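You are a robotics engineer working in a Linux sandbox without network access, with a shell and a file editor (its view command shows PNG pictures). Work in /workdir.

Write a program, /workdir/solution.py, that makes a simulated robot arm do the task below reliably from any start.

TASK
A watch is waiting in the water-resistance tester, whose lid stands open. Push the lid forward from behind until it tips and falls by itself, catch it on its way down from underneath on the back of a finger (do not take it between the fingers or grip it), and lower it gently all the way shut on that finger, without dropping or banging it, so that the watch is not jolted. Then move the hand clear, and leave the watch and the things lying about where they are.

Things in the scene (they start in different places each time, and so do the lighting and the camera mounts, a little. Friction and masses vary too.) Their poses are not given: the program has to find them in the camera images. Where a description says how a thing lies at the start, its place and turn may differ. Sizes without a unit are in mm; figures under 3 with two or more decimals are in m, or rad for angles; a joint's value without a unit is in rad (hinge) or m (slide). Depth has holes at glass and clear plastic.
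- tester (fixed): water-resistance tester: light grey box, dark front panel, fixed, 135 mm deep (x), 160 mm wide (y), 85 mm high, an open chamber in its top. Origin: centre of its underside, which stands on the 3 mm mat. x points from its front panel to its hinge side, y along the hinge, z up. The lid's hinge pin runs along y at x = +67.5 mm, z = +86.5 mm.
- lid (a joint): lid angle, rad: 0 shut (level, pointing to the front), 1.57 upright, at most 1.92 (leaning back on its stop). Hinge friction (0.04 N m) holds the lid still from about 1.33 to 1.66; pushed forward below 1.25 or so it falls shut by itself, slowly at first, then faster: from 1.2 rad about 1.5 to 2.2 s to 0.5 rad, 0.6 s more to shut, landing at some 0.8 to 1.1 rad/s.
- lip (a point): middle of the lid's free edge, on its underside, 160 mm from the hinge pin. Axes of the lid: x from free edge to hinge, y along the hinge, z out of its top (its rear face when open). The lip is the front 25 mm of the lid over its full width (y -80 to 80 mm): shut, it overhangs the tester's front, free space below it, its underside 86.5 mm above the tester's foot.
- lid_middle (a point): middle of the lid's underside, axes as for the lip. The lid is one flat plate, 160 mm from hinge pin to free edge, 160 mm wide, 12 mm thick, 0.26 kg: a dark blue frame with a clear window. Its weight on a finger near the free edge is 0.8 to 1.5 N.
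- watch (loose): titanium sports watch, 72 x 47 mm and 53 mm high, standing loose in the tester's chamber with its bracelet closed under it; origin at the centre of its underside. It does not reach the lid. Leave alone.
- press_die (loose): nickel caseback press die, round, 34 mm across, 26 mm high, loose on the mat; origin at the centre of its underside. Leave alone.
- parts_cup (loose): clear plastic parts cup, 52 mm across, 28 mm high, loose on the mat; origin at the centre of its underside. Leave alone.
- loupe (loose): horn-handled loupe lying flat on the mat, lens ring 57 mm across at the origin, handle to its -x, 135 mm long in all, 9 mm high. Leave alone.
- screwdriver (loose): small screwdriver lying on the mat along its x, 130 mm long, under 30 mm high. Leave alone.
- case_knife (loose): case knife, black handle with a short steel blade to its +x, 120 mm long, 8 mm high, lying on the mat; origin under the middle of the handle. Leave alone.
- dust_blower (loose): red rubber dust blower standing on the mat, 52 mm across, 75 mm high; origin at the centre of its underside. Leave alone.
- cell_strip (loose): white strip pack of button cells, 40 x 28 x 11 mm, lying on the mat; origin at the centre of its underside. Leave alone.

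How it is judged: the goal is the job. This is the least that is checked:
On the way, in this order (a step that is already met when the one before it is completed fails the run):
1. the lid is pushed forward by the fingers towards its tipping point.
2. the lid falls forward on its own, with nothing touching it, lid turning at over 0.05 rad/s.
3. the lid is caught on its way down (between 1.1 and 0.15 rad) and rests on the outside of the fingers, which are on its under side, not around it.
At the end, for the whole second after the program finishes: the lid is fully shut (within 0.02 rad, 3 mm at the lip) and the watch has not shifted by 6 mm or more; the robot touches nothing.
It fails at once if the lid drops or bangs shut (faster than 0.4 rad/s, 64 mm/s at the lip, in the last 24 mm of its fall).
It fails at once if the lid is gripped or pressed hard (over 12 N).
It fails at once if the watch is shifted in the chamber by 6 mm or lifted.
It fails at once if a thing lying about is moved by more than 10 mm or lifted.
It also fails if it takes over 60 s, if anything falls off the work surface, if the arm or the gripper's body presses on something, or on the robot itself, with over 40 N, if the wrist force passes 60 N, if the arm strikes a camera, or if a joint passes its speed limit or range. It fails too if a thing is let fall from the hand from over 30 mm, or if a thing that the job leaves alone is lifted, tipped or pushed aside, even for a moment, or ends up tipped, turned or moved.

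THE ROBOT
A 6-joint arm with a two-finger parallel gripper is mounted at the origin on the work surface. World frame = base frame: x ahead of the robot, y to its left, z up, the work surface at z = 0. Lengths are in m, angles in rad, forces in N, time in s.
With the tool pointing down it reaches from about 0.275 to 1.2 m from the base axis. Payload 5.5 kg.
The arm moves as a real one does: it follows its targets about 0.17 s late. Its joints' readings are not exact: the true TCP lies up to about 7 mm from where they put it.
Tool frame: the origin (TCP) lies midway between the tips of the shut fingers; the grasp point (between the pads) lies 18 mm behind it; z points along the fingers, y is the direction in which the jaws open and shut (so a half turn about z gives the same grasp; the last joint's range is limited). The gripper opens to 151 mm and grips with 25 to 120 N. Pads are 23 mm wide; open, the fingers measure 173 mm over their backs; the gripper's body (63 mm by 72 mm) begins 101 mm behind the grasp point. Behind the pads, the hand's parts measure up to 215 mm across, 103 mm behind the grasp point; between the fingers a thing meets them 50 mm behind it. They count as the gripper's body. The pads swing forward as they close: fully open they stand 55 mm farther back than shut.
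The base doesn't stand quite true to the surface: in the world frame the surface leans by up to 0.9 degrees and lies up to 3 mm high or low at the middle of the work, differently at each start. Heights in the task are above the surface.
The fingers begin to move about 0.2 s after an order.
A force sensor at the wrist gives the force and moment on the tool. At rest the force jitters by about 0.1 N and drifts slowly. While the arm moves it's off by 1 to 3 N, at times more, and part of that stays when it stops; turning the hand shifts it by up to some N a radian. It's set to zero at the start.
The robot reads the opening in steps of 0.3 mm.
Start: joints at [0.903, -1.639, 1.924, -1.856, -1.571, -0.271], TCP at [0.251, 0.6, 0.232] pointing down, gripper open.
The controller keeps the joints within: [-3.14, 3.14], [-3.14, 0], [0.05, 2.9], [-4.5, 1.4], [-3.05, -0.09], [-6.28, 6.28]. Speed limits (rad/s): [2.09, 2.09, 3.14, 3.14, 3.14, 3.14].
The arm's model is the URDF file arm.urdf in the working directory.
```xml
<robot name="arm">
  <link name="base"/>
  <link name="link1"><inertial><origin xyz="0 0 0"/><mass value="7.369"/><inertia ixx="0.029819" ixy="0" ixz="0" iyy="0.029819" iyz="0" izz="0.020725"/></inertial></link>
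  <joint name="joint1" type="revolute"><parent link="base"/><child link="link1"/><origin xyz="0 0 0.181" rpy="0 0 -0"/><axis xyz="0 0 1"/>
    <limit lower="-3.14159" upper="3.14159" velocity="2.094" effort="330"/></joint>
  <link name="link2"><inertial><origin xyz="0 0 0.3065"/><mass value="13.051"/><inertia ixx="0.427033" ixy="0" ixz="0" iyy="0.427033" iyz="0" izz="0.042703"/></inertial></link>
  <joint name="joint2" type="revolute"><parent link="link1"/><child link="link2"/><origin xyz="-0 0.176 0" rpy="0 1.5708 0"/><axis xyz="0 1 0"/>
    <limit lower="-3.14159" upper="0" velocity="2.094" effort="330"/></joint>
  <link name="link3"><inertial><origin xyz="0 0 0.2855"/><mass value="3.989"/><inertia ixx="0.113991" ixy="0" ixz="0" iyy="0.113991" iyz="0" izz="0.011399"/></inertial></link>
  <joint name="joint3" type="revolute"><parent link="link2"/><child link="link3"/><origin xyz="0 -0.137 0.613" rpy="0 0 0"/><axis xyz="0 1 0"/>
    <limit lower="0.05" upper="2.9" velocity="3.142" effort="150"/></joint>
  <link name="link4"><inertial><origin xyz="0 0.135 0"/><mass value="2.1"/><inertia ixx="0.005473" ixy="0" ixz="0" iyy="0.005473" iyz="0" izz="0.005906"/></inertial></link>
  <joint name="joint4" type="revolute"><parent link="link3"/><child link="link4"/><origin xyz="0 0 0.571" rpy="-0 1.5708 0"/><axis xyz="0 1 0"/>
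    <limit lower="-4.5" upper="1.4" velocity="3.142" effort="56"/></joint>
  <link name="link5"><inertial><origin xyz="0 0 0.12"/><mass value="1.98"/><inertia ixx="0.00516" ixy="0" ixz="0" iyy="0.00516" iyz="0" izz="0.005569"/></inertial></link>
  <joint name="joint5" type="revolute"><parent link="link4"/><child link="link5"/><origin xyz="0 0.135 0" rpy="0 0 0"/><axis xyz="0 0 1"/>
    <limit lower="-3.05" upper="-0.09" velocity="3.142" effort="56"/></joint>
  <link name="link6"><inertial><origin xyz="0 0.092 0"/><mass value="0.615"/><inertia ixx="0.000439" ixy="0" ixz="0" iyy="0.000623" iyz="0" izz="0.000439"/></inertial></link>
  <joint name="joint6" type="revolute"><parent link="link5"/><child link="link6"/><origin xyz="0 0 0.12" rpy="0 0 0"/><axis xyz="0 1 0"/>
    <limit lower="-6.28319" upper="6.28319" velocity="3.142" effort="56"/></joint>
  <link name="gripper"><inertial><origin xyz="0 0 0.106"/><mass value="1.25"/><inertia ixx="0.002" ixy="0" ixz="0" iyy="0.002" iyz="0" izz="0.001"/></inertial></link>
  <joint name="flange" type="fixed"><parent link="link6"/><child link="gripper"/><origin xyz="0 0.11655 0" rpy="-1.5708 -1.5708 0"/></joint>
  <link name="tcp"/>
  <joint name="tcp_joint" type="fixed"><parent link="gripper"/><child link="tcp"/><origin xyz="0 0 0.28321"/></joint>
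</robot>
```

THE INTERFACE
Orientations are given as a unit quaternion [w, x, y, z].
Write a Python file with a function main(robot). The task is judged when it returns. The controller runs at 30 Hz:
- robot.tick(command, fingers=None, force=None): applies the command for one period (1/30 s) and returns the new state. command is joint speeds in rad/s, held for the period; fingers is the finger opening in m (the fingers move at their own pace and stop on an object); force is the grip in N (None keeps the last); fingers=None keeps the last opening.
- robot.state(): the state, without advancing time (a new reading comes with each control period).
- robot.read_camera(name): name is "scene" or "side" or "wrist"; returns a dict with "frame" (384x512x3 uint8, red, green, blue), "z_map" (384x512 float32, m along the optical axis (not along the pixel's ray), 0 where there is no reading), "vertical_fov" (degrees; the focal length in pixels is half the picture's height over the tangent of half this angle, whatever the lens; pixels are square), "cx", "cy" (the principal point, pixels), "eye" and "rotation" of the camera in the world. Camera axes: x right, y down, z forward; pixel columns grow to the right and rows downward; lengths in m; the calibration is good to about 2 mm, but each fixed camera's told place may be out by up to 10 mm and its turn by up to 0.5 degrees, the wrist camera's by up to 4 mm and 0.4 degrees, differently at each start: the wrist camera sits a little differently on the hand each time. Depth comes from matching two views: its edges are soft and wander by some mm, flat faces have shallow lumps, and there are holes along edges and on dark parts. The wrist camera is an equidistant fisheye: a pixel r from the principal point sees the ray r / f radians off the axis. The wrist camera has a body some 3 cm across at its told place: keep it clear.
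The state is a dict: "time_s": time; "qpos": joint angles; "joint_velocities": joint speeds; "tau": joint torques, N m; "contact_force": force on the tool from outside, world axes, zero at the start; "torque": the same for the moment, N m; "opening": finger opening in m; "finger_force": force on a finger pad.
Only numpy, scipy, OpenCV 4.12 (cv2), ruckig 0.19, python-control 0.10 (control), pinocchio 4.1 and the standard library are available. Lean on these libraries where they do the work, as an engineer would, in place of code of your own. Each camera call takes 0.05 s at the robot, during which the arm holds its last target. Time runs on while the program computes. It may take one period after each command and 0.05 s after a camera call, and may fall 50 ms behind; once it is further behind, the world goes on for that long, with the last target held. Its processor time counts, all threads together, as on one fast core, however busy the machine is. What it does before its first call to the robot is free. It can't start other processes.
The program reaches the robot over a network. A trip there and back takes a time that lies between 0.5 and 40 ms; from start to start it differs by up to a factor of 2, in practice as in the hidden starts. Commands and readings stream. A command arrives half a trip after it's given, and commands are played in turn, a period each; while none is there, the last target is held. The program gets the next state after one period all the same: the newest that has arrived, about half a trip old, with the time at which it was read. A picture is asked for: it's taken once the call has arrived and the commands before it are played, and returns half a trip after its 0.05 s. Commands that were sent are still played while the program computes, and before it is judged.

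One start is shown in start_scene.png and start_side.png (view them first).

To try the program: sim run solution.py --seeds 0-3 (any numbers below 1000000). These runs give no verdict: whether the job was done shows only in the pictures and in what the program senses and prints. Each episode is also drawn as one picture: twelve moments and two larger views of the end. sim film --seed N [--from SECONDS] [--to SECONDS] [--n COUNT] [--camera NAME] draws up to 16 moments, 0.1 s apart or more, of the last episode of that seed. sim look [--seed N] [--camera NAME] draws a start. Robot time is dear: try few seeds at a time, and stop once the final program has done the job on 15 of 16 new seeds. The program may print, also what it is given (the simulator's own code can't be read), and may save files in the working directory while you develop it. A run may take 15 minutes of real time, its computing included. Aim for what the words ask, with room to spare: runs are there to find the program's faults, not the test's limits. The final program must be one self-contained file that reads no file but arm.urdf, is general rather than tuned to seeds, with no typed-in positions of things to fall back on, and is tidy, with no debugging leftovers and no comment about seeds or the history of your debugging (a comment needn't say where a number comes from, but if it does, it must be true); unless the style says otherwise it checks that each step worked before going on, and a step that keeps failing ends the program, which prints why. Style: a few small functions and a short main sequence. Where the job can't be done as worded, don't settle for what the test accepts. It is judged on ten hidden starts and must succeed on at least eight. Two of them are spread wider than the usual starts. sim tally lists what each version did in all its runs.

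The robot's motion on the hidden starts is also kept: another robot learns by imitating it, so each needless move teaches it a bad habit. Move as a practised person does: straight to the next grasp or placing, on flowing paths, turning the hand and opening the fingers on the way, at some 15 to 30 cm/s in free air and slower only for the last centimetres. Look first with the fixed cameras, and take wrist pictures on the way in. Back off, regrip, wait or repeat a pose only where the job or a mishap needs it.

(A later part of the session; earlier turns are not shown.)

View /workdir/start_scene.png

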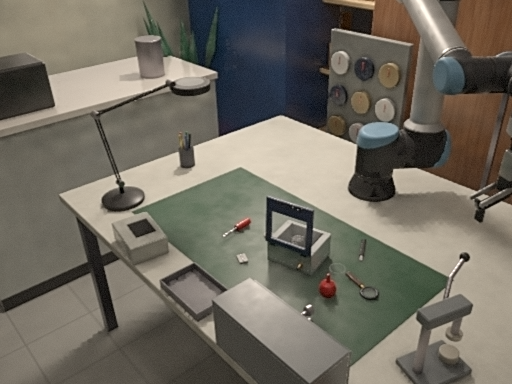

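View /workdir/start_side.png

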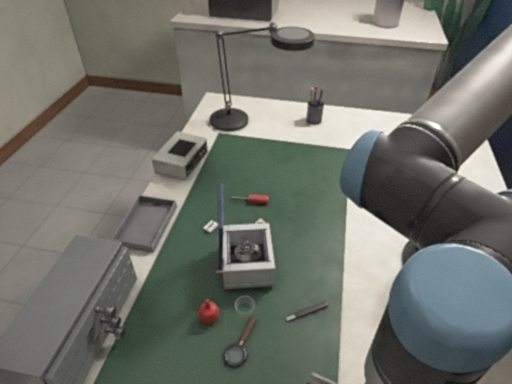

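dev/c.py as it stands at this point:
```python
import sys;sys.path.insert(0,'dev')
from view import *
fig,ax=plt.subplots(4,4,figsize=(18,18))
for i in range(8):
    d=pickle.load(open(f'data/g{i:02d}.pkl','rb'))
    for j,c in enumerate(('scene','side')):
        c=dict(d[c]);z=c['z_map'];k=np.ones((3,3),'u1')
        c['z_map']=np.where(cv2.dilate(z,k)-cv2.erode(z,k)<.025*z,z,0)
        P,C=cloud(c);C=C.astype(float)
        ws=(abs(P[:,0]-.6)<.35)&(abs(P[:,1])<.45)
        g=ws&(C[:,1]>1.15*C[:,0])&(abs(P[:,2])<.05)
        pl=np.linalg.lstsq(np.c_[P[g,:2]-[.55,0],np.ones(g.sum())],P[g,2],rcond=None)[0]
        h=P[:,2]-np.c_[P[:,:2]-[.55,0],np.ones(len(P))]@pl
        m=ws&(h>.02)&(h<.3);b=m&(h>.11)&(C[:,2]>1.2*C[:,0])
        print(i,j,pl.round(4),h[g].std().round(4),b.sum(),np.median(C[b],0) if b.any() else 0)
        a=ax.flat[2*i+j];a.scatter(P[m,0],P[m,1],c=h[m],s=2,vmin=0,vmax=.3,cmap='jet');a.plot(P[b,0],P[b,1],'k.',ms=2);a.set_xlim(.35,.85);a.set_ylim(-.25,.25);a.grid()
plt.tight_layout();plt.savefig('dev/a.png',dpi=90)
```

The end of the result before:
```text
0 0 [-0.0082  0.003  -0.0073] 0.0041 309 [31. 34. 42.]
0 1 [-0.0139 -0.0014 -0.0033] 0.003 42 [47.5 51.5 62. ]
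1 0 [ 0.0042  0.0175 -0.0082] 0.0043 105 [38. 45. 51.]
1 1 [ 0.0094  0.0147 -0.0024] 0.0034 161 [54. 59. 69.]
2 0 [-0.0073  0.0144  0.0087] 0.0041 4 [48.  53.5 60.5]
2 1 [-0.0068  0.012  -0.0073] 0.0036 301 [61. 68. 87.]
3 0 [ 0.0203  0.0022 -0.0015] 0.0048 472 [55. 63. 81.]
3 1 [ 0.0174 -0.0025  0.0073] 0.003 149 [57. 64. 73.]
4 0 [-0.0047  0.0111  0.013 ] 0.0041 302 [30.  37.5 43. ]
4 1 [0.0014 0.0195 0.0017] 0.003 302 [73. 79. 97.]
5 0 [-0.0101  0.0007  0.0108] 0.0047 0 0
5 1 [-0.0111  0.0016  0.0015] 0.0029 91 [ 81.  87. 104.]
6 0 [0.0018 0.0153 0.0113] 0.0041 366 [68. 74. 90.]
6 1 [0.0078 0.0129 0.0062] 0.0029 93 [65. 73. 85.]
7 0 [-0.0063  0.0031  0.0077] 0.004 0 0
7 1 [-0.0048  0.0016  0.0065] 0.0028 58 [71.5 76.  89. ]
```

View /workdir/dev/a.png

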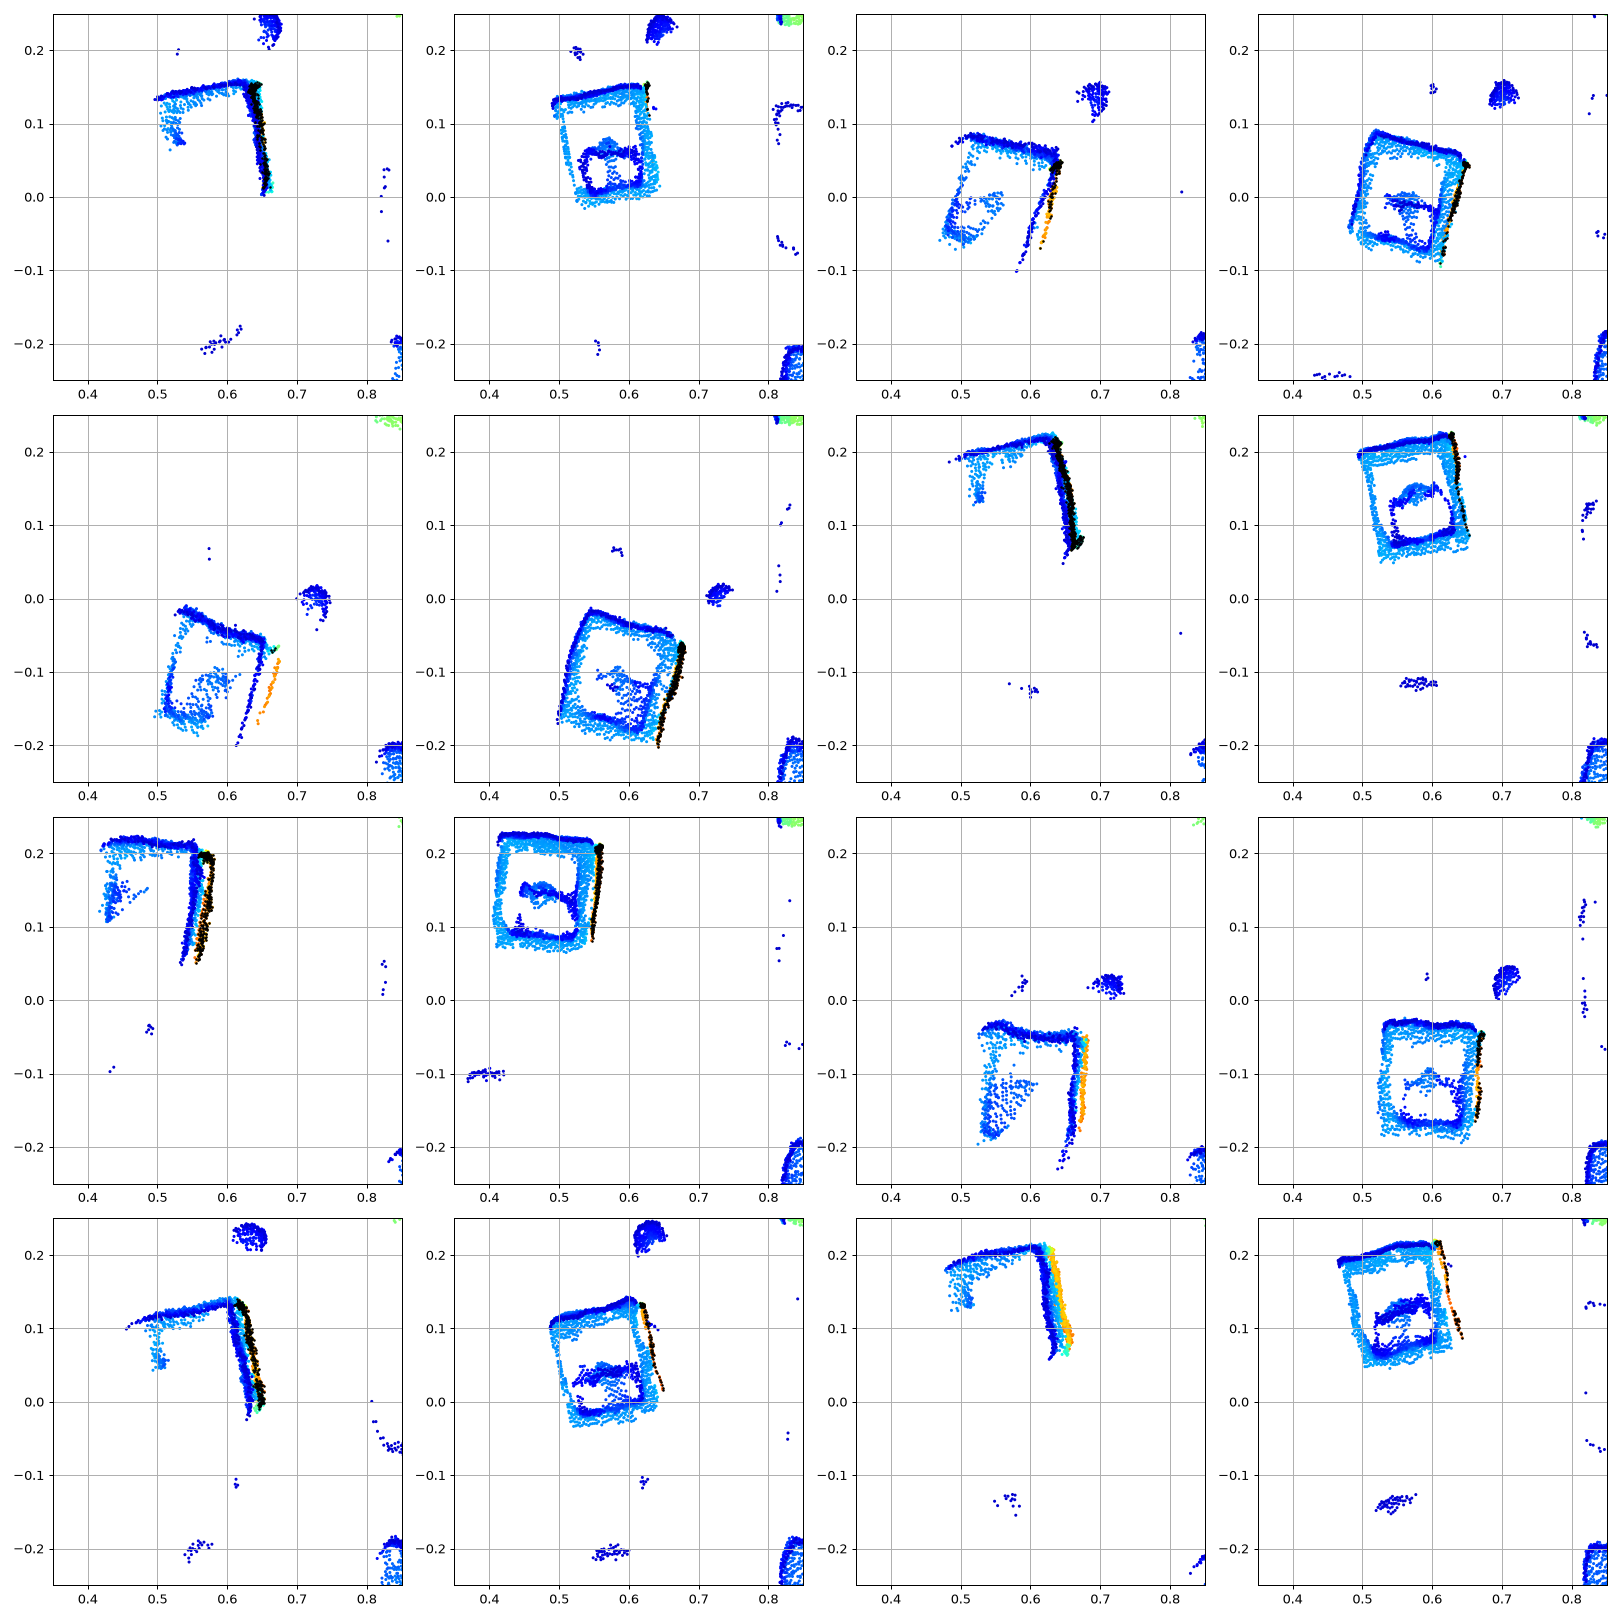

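```bash
cd /workdir; cat > solution.py <<'E'
"""Tip the tester's lid, catch it on the back of a finger and lower it shut.

The shut fingers come in from the side and work on a free corner of the lid: they push it
over from behind, slip round its edge while it starts to fall, and wait underneath. The hand
then turns about the hinge with the lid, so that the lid does not slide on the finger.
"""
import cv2
import numpy as np
import pinocchio as pin
from scipy.interpolate import CubicHermiteSpline
from scipy.optimize import least_squares
from scipy.spatial.transform import Rotation

DT = 1 / 30

# The tester, in its own frame.
BOX = np.array([0.135, 0.160, 0.085])
WALL = 0.018
HINGE = np.array([0.0675, 0.0, 0.0865])
LID = np.array([0.160, 0.160, 0.012])

# The hand. With the tool's x towards the hinge, its -y side is the back of the upper finger.
TIP_X, TIP_Y = 0.0115, 0.011   # half sizes of the shut fingertips
TIP_CORNERS = np.array([[x, y, 0.0] for x in (-TIP_X, TIP_X) for y in (-TIP_Y, TIP_Y)])
WRIST_TO_TCP = 0.400
SHOULDER_OFFSET = 0.174
PITCH = np.radians(20)         # slope of the finger against the lid
REST_POINT = 0.019             # the lid's corner rests this far behind the fingertip
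OVERLAP = 0.015                # the finger reaches this far under the 25 mm lip

# Lid angles.
RELEASE = 1.20
CATCH = 0.60
BELOW_SHUT = -0.075
PUSH_ROLL = 1.15               # the hand is turned as for this lid angle while it pushes

MODEL = pin.buildModelFromUrdf("arm.urdf")
DATA = MODEL.createData()
TCP = MODEL.getFrameId("tcp")


class Failure(Exception):
    """A step did not work."""


def turn(axis, angle):
    return pin.utils.rotate(axis, float(angle))


def to_local(frame, points):
    return (points - frame.translation) @ frame.rotation


# ---------------------------------------------------------------- arm

def forward(q):
    pin.framesForwardKinematics(MODEL, DATA, q)
    return DATA.oMf[TCP].copy()


def inverse(pose, q):
    for _ in range(20):
        error = pin.log6(forward(q).actInv(pose)).vector
        if np.linalg.norm(error) < 1e-5:
            return q
        q = q + np.linalg.solve(pin.computeFrameJacobian(MODEL, DATA, q, TCP), error)
    raise Failure("the hand's path is out of reach")


class Arm:
    """Streams TCP poses, one per period, with the fingers shut."""

    def __init__(self, robot):
        self.robot = robot
        self.state = robot.state()
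        self.q = np.array(self.state["qpos"])

    def step(self, pose):
        q = inverse(pose, self.q)
        speed = (q - self.q) / DT
        if (np.any(np.abs(speed) > 0.9 * MODEL.velocityLimit)
                or np.any(q < MODEL.lowerPositionLimit) or np.any(q > MODEL.upperPositionLimit)):
            raise Failure("the hand's path is beyond a joint's range or speed")
        self.state = self.robot.tick(speed, fingers=0.0, force=25.0)
        self.q = q
        if np.linalg.norm(self.state["contact_force"]) > 10.0:
            raise Failure("the hand met something in its way")

    def follow(self, frame, path):
        for pose in path:
            self.step(frame * pose)

    def target(self):
        return forward(self.q)


def glide(keys):
    """Poses, one per period, on a smooth path through (pose, speed) keys."""
    poses, speeds = zip(*keys)
    speeds = np.array(speeds)
    base = poses[-1].rotation
    values = np.array([np.r_[p.translation, pin.log3(p.rotation @ base.T)] for p in poses])
    chords = np.diff(values, axis=0)
    lengths = np.linalg.norm(chords[:, :3], axis=1)
    times = np.r_[0, np.cumsum(2 * lengths / (speeds[:-1] + speeds[1:]))]
    headings = chords / lengths[:, None]
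    tangents = np.r_[headings[:1], headings[:-1] + headings[1:], headings[-1:]]
    tangents *= (speeds / np.linalg.norm(tangents[:, :3], axis=1))[:, None]
    samples = np.linspace(0, times[-1], round(times[-1] / DT) + 1)[1:]
    return [pin.SE3(pin.exp3(v[3:]) @ base, v[:3])
            for v in CubicHermiteSpline(times, values, tangents)(samples)]


# ---------------------------------------------------------------- seeing

def point_cloud(picture, fisheye=False, stride=2):
    """World points of a picture, without the smeared ones along depth edges."""
    z = picture["z_map"]
    jump = cv2.morphologyEx(z, cv2.MORPH_GRADIENT, np.ones((3, 3), np.uint8))
    good = (z > 0) & (jump < (0.04 if fisheye else 0.025) * z)
    v, u = np.multiply(np.nonzero(good[::stride, ::stride]), stride)
    focal = z.shape[0] / 2 / np.tan(np.radians(picture["vertical_fov"]) / 2)
    xy = np.c_[u - picture["cx"], v - picture["cy"]] / focal
    if fisheye:
        off_axis = np.linalg.norm(xy, axis=1, keepdims=True) + 1e-9
        xy *= np.tan(off_axis) / off_axis
    rotation = Rotation.from_quat(picture["rotation"], scalar_first=True).as_matrix()
    return (np.c_[xy, np.ones(len(xy))] * z[v, u, None]) @ rotation.T + picture["eye"]


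def levelled(points):
    """The points within the arm's reach, with z measured from the work surface."""
    points = points[(np.linalg.norm(points[:, :2], axis=1) < 1.0) & (points[:, 0] > 0.2)]
    design = np.c_[points[:, :2], np.ones(len(points))]
    height = points[:, 2]
    for band in (0.04, 0.015, 0.008):
        flat = np.abs(height) < band
        height = points[:, 2] - design @ np.linalg.lstsq(design[flat], points[flat, 2])[0]
    return np.c_[points[:, :2], height]


def search_tester(points):
    """Rough frame of the tester: the best match, from above, of a rim and a lid on edge."""
    cell, half = 0.008, 17
    edges = [np.arange(0.2, 1.0, cell), np.arange(-0.6, 0.6, cell)]
    layers = [np.histogram2d(*points[(points[:, 2] > low) & (points[:, 2] < high), :2].T, edges)[0] > 0
              for low, high in ((0.06, 0.10), (0.13, 0.26))]
    top_view = np.dstack(layers).astype(np.float32)
    grid = np.moveaxis(np.mgrid[-half:half + 1, -half:half + 1], 0, -1) * cell
    best = (-np.inf,)
    for yaw in np.radians(np.arange(-90, 91, 7.5)):
        x, y = np.moveaxis(grid @ turn("z", yaw)[:2, :2], -1, 0)
        outside = np.maximum(np.abs(x) - BOX[0] / 2, np.abs(y) - BOX[1] / 2)
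        rim = 1.0 * (np.abs(outside + WALL / 2) < 0.014) - 1.0 * (np.abs(outside - 0.03) < 0.015)
        lid = (np.abs(y) < LID[1] / 2) * (1.0 * (np.abs(x - HINGE[0] - 0.01) < 0.025) - 1.0 * (x < 0.03))
        score = cv2.matchTemplate(top_view, np.dstack([rim, lid]).astype(np.float32), cv2.TM_CCORR)
        best = max(best, (score.max(), yaw, *np.unravel_index(score.argmax(), score.shape)))
    _, yaw, i, j = best
    return pin.SE3(turn("z", yaw), np.array([edges[0][i + half] + cell / 2, edges[1][j + half] + cell / 2, 0]))


def box_distance(points, centre, size):
    d = np.abs(points - centre) - size / 2
    return np.linalg.norm(np.maximum(d, 0), axis=1) + np.minimum(d.max(axis=1), 0)


def tester_distance(points, angle):
    """Signed distance from points in the tester's frame to its walls, its lid or the mat."""
    centre = np.array([0, 0, BOX[2] / 2])
    chamber = box_distance(points, centre, BOX + [-2 * WALL, -2 * WALL, 1])
    walls = np.maximum(box_distance(points, centre, BOX), -chamber)
    lid = box_distance((points - HINGE) @ turn("y", angle), LID * [-0.5, 0, 0.5], LID)
    return np.minimum(np.minimum(walls, lid), points[:, 2])


def fit_tester(points, frame, angle):
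    """Refine the tester's frame and lid angle against points; also gives the share that fits."""
    local = to_local(frame, points)
    local = local[np.all(np.abs(local - [0, 0, 0.12]) < [0.14, 0.13, 0.15], axis=1)]
    local = local[np.any(np.abs(local[:, :2]) > BOX[:2] / 2 - WALL - 0.012, axis=1)]
    local = local[::len(local) // 1200 + 1]

    def moved(p):
        return pin.SE3(pin.exp3(p[3:6]), p[:3])

    def residuals(p):
        return tester_distance(to_local(moved(p), local), angle + p[6])

    p = np.zeros(7)
    for scale in (0.008, 0.003):
        fit = least_squares(residuals, p, loss="cauchy", f_scale=scale, x_scale=[1, 1, 1, 10, 10, 10, 10],
                            ftol=1e-3, max_nfev=10)
        p = fit.x
    raised = to_local(moved(p), local)[:, 2] > 0.03
    return frame * moved(p), angle + p[6], np.sum(np.abs(fit.fun[raised]) < 0.006) / max(raised.sum(), 150)


def find_tester(robot):
    points = np.vstack([levelled(point_cloud(robot.read_camera(name), stride=1)) for name in ("scene", "side")])
    frame, angle, share = fit_tester(points, search_tester(points), np.pi / 2)
    return frame, angle, share


# ---------------------------------------------------------------- the job

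class Hand:
    """Poses of the hand at the lid's free corner, in the tester's frame."""

    def __init__(self, frame):
        # The fingers point square to the arm's plane, which keeps the wrist high and clear of the forearm.
        corner = np.array([-LID[0], LID[1] / 2, 0])
        x, y, _ = frame.act(HINGE + corner)
        arm_plane = np.arctan2(y, x) + np.arcsin((WRIST_TO_TCP * np.cos(PITCH) - SHOULDER_OFFSET) / np.hypot(x, y))
        yaw = np.arctan2(frame.rotation[1, 0], frame.rotation[0, 0])
        swing = np.clip(arm_plane - yaw, np.radians(5), np.radians(60))
        self.rotation = turn("z", swing) @ turn("x", np.pi / 2 + PITCH) @ turn("z", 0)
        self.away = turn("z", swing)[:, 1]
        self.corners = TIP_CORNERS @ self.rotation.T
        self.under = corner - self.rotation @ [0, TIP_Y, -REST_POINT]
        self.under[0] = -LID[0] + OVERLAP - self.corners[:, 0].max()

    def pose(self, angle, place, roll):
        return pin.SE3(turn("y", roll) @ self.rotation, HINGE + turn("y", angle) @ place)

    def beneath(self, angle, offset=(0, 0, 0)):
        """The lid, at this angle, lies on the back of the finger; offset is in the lid's axes."""
        return self.pose(angle, self.under + offset, angle)

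    def behind(self, angle, offset=(0, 0, 0)):
        """The fingertip touches the lid's rear face."""
        drop = (self.corners @ turn("y", PUSH_ROLL - angle).T)[:, 2].min()
        return self.pose(angle, np.r_[self.under[:2] + [0.006, -0.004], LID[2] - drop] + offset, PUSH_ROLL)


def push_path(hand, start, angle):
    """From the start to behind the lid, over its tipping point, round its edge and under it."""
    entry = hand.behind(angle, (0, 0.075, 0.030))
    cruise = [pin.SE3(pin.SE3.Interpolate(start, entry, s).rotation,
                      start.translation + s * (entry.translation - start.translation)) for s in (0.12, 0.7)]
    return glide([
        (start, 0), (cruise[0], 0.28), (cruise[1], 0.30), (entry, 0.18),
        (hand.behind(angle, (0, 0.012, 0.022)), 0.11),
        (hand.behind(angle - 0.03), 0.08),
        (hand.behind((angle + RELEASE) / 2), 0.09),
        (hand.behind(RELEASE + 0.01), 0.07),
        (hand.behind(RELEASE - 0.03, (-0.034, 0.012, 0)), 0.22),
        (hand.beneath(CATCH + 0.35, (-0.036, 0.014, 0)), 0.32),
        (hand.beneath(CATCH + 0.03, (-0.026, 0.010, 0)), 0.20),
        (hand.beneath(CATCH), 0)])


def lower_path(hand):
    return glide([(hand.beneath(CATCH), 0), (hand.beneath(CATCH - 0.08), 0.07), (hand.beneath(0.36), 0.07),
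                  (hand.beneath(0.22), 0.035), (hand.beneath(0.08), 0.028), (hand.beneath(BELOW_SHUT + 0.02), 0.028),
                  (hand.beneath(BELOW_SHUT, 0.02 * hand.away), 0.10),
                  (hand.beneath(0, 0.06 * hand.away), 0.16),
                  (hand.beneath(0, 0.10 * hand.away + [0, 0, 0.04]), 0)])
E
cat > dev/off.py <<'E'
import sys,time,pickle;sys.path[:0]=['dev','.']
from solution import *
import matplotlib; matplotlib.use('Agg'); import matplotlib.pyplot as plt
np.set_printoptions(precision=3,suppress=True,linewidth=160)
class R:
    def __init__(s,d):s.d=d
    def read_camera(s,n):return s.d[n]
fig,ax=plt.subplots(4,4,figsize=(20,16))
for i in range(8):
    d=pickle.load(open(f'data/g{i:02d}.pkl','rb'));t=time.process_time()
    f,a,sh=find_tester(R(d));print(i,f.translation,pin.log3(f.rotation),round(a,3),round(sh,2),round(time.process_time()-t,3))
    h=Hand(f);q=d['state']['qpos'];P=push_path(h,f.actInv(forward(q)),a);n=len(P);P+=lower_path(h);Q=[];W=[]
    for p in P:
        q=inverse(f*p,q);Q.append(q);forward(q);W.append([DATA.oMi[k].translation.copy() for k in (4,5,6)])
    Q=np.array(Q);W=np.array(W);X=np.array([p.translation for p in P])
    print('  T',n/30,len(P)/30,'qmin',Q.min(0),'qmax',Q.max(0),'v',abs(np.diff(Q,axis=0)).max(0)*30,'zmin',W[...,2].min(0),h.away,h.under)
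    if i<4:
        ax[i,0].plot(np.diff(Q,axis=0)*30);ax[i,1].plot(np.linalg.norm(np.diff(X,axis=0),axis=1)*30)
        ax[i,2].plot(X[:,0],X[:,2],'.-');ax[i,2].axis([-.2,.15,0,.3]);ax[i,3].plot(X[:,0],X[:,1],'.-');ax[i,3].axis('equal')
plt.tight_layout();plt.savefig('dev/a.png',dpi=90)
print(h.rotation)
E
OMP_NUM_THREADS=1 python dev/off.py
```

View /workdir/dev/a.png

```text
0 [ 0.577  0.067 -0.   ] [0.005 0.001 0.186] 1.597 0.87 1.524
  T 4.866666666666666 8.833333333333334 qmin [ 0.417 -1.639  1.593 -3.146 -2.825 -0.663] qmax [ 0.903 -1.15   2.612 -1.387 -1.571  0.501] v [0.314 0.536 1.153 1.539 0.486 0.813] zmin [0.173 0.173 0.182] [-0.484  0.875  0.   ] [-0.157  0.068 -0.017]
1 [ 0.562  0.011 -0.   ] [ 0.004  0.01  -0.211] 1.574 0.81 0.855
  T 5.2 9.133333333333333 qmin [ 0.161 -1.68   1.569 -3.07  -2.839 -0.818] qmax [ 0.903 -1.149  2.582 -1.512 -1.571  0.489] v [0.603 0.556 1.238 1.484 0.722 0.999] zmin [0.175 0.175 0.177] [-0.747  0.665  0.   ] [-0.155  0.071 -0.017]
2 [ 0.585 -0.111 -0.   ] [ 0.005 -0.003 -0.266] 1.554 0.84 0.487
  T 5.633333333333334 9.566666666666666 qmin [ 0.04  -1.643  1.532 -3.09  -2.836 -0.724] qmax [ 0.903 -1.132  2.557 -1.422 -1.571  0.485] v [0.423 0.539 1.218 1.532 0.545 0.903] zmin [0.171 0.171 0.177] [-0.605  0.797  0.   ] [-0.156  0.069 -0.017]
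3 [0.577 0.133 0.   ] [-0.008 -0.002  0.172] 1.546 0.86 0.869
  T 4.566666666666666 8.5 qmin [ 0.475 -1.638  1.54  -3.096 -2.846 -0.7  ] qmax [ 0.986 -1.125  2.565 -1.409 -1.571  0.507] v [0.405 0.534 1.209 1.524 0.529 0.887] zmin [0.168 0.168 0.173] [-0.589  0.808  0.   ] [-0.157  0.069 -0.017]
4 [0.481 0.143 0.   ] [ 0.006 -0.003 -0.081] 1.615 0.81 0.276
  T 4.566666666666666 8.466666666666667 qmin [ 0.332 -1.828  1.716 -3.047 -2.856 -0.914] qmax [ 1.193 -1.173  2.655 -1.616 -1.571  0.594] v [0.878 0.547 1.178 1.391 0.945 1.151] zmin [0.178 0.178 0.169] [-0.866  0.5    0.   ] [-0.154  0.073 -0.017]
5 [ 0.594 -0.111 -0.   ] [ 0.018  0.009 -0.057] 1.578 0.84 0.481
  T 5.6 9.566666666666666 qmin [ 0.133 -1.639  1.562 -3.098 -2.804 -0.609] qmax [ 0.903 -1.149  2.575 -1.324 -1.571  0.451] v [0.301 0.527 1.13  1.586 0.403 0.735] zmin [0.181 0.181 0.192] [-0.401  0.916  0.   ] [-0.157  0.067 -0.017]
6 [0.571 0.049 0.001] [0.007 0.002 0.227] 1.564 0.9 0.543
  T 4.8 8.766666666666667 qmin [ 0.423 -1.639  1.64  -3.171 -2.818 -0.623] qmax [ 0.903 -1.163  2.639 -1.363 -1.571  0.508] v [0.277 0.533 1.116 1.613 0.514 0.76 ] zmin [0.175 0.175 0.186] [-0.423  0.906  0.   ] [-0.157  0.067 -0.017]
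7 [0.556 0.13  0.   ] [ 0.001 -0.003  0.204] 1.633 0.84 0.437
  T 4.7 8.633333333333333 qmin [ 0.484 -1.651  1.582 -3.141 -2.838 -0.728] qmax [ 1.019 -1.14   2.613 -1.443 -1.571  0.518] v [0.411 0.544 1.188 1.515 0.51  0.892] zmin [0.17  0.17  0.176] [-0.583  0.812  0.   ] [-0.157  0.069 -0.017]
[[ 0.812  0.199  0.548]
 [ 0.583 -0.278 -0.763]
 [ 0.     0.94  -0.342]]
```

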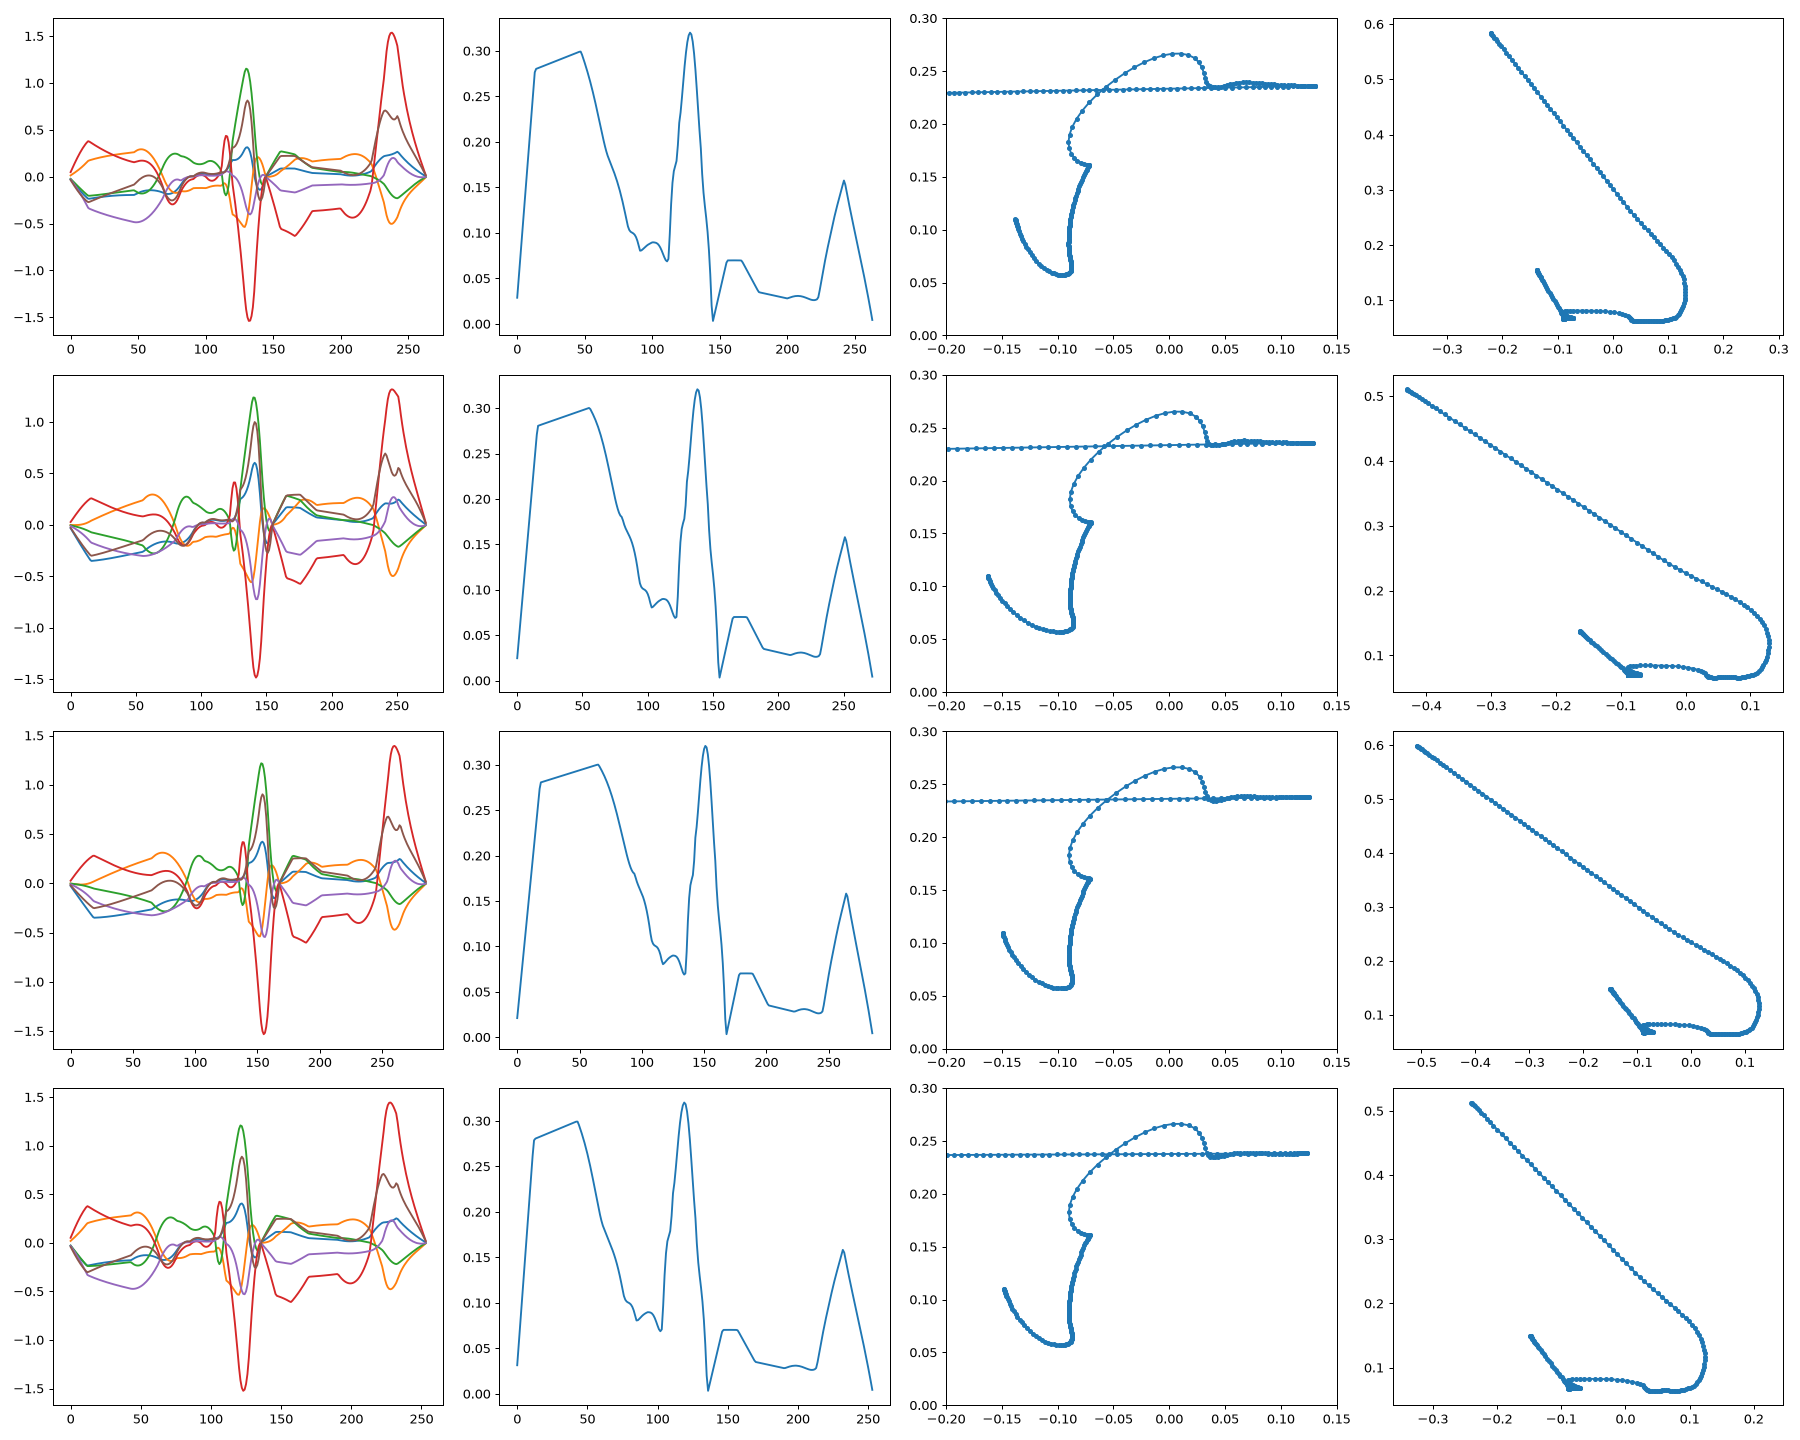

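```bash
cd /workdir; cat > dev/mk.sh <<'E'
#!/bin/bash
# usage: mk.sh tail.py  -> dev/run.py
cat solution.py $1 > dev/run.py
E
chmod +x dev/mk.sh; cat > dev/t1.py <<'E'

def main(robot):
    import pickle,time
    arm=Arm(robot);t=time.process_time()
    f,a,sh=find_tester(robot);print(f.translation,a,sh,time.process_time()-t)
    h=Hand(f);P=push_path(h,f.actInv(arm.target()),a);pics=[]
    marks=[.42,.34,.26,.19]
    for i,p in enumerate(P):
        arm.step(f*p)
        if marks and p.translation[1]<marks[0]:
            marks.pop(0);pics.append((robot.read_camera('wrist'),arm.state))
        if p.translation[1]<.14:break
    def hold():
        for k in range(14):arm.step(arm.target())
        pics.append((robot.read_camera('wrist'),arm.state))
    hold()
    arm.follow(f,glide([(p,0),(h.beneath(.6,(-.04,.06,0)),.2),(h.beneath(0,(-.03,.02,0)),0)]));hold()
    pickle.dump((f.homogeneous,a,pics),open('data/w_%.3f.pkl'%f.translation[1],'wb'))
E
dev/mk.sh dev/t1.py; sim run dev/run.py --seeds 0-3; python - <<'E'
import pickle,cv2,numpy as np,glob
r=[]
for n in sorted(glob.glob('data/w_*'))[:2]:
    f,a,p=pickle.load(open(n,'rb'))
    p=[p[i] for i in (1,3,4,5)]
    r+=[np.hstack([c['frame'] for c,s in p]),np.hstack([cv2.applyColorMap(np.clip(c['z_map']*400,0,255).astype('u1'),cv2.COLORMAP_TURBO) for c,s in p])[...,::-1]]
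cv2.imwrite('dev/a.png',np.vstack(r)[...,::-1])
E
```

View /workdir/dev/a.png

```text
seed 0: ran (10.81 s, 1.4 s of it while the program computed)
  peaks (forces smoothed over 0.04 s; joint_speed as a share of its limit): {'wrist_N': 1.8, 'joint_speed': 0.26}
  printed:
    [ 5.84146741e-01 -1.11139382e-01 -1.32650814e-05] 1.555245960882968 0.8296296296296296 3.2066357389999998
seed 1: ran (9.72 s, 1.25 s of it while the program computed)
  peaks (forces smoothed over 0.04 s; joint_speed as a share of its limit): {'wrist_N': 1.76, 'joint_speed': 0.3}
  printed:
    [ 5.75208781e-01  6.74102792e-02 -2.17363216e-04] 1.5319188576109208 0.8602941176470589 3.0765442120000004
seed 2: ran (10.13 s, 1.16 s of it while the program computed)
  peaks (forces smoothed over 0.04 s; joint_speed as a share of its limit): {'wrist_N': 1.82, 'joint_speed': 0.24}
  printed:
    [ 5.60637654e-01 -5.14658640e-03  1.47968977e-04] 1.551905761923722 0.8904428904428905 3.045332864
seed 3: ran (9.2 s, 0.89 s of it while the program computed)
  peaks (forces smoothed over 0.04 s; joint_speed as a share of its limit): {'wrist_N': 1.69, 'joint_speed': 0.27}
  printed:
    [ 5.76937557e-01  1.34050498e-01 -2.78412862e-04] 1.5474452510789938 0.8740554156171285 2.817599829
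seed 0 drawn, picture: /workdir/pics/film_13_0.png
seed 1 drawn, picture: /workdir/pics/film_13_1.png
seed 2 drawn, picture: /workdir/pics/film_13_2.png
seed 3 drawn, picture: /workdir/pics/film_13_3.png
4 run
```

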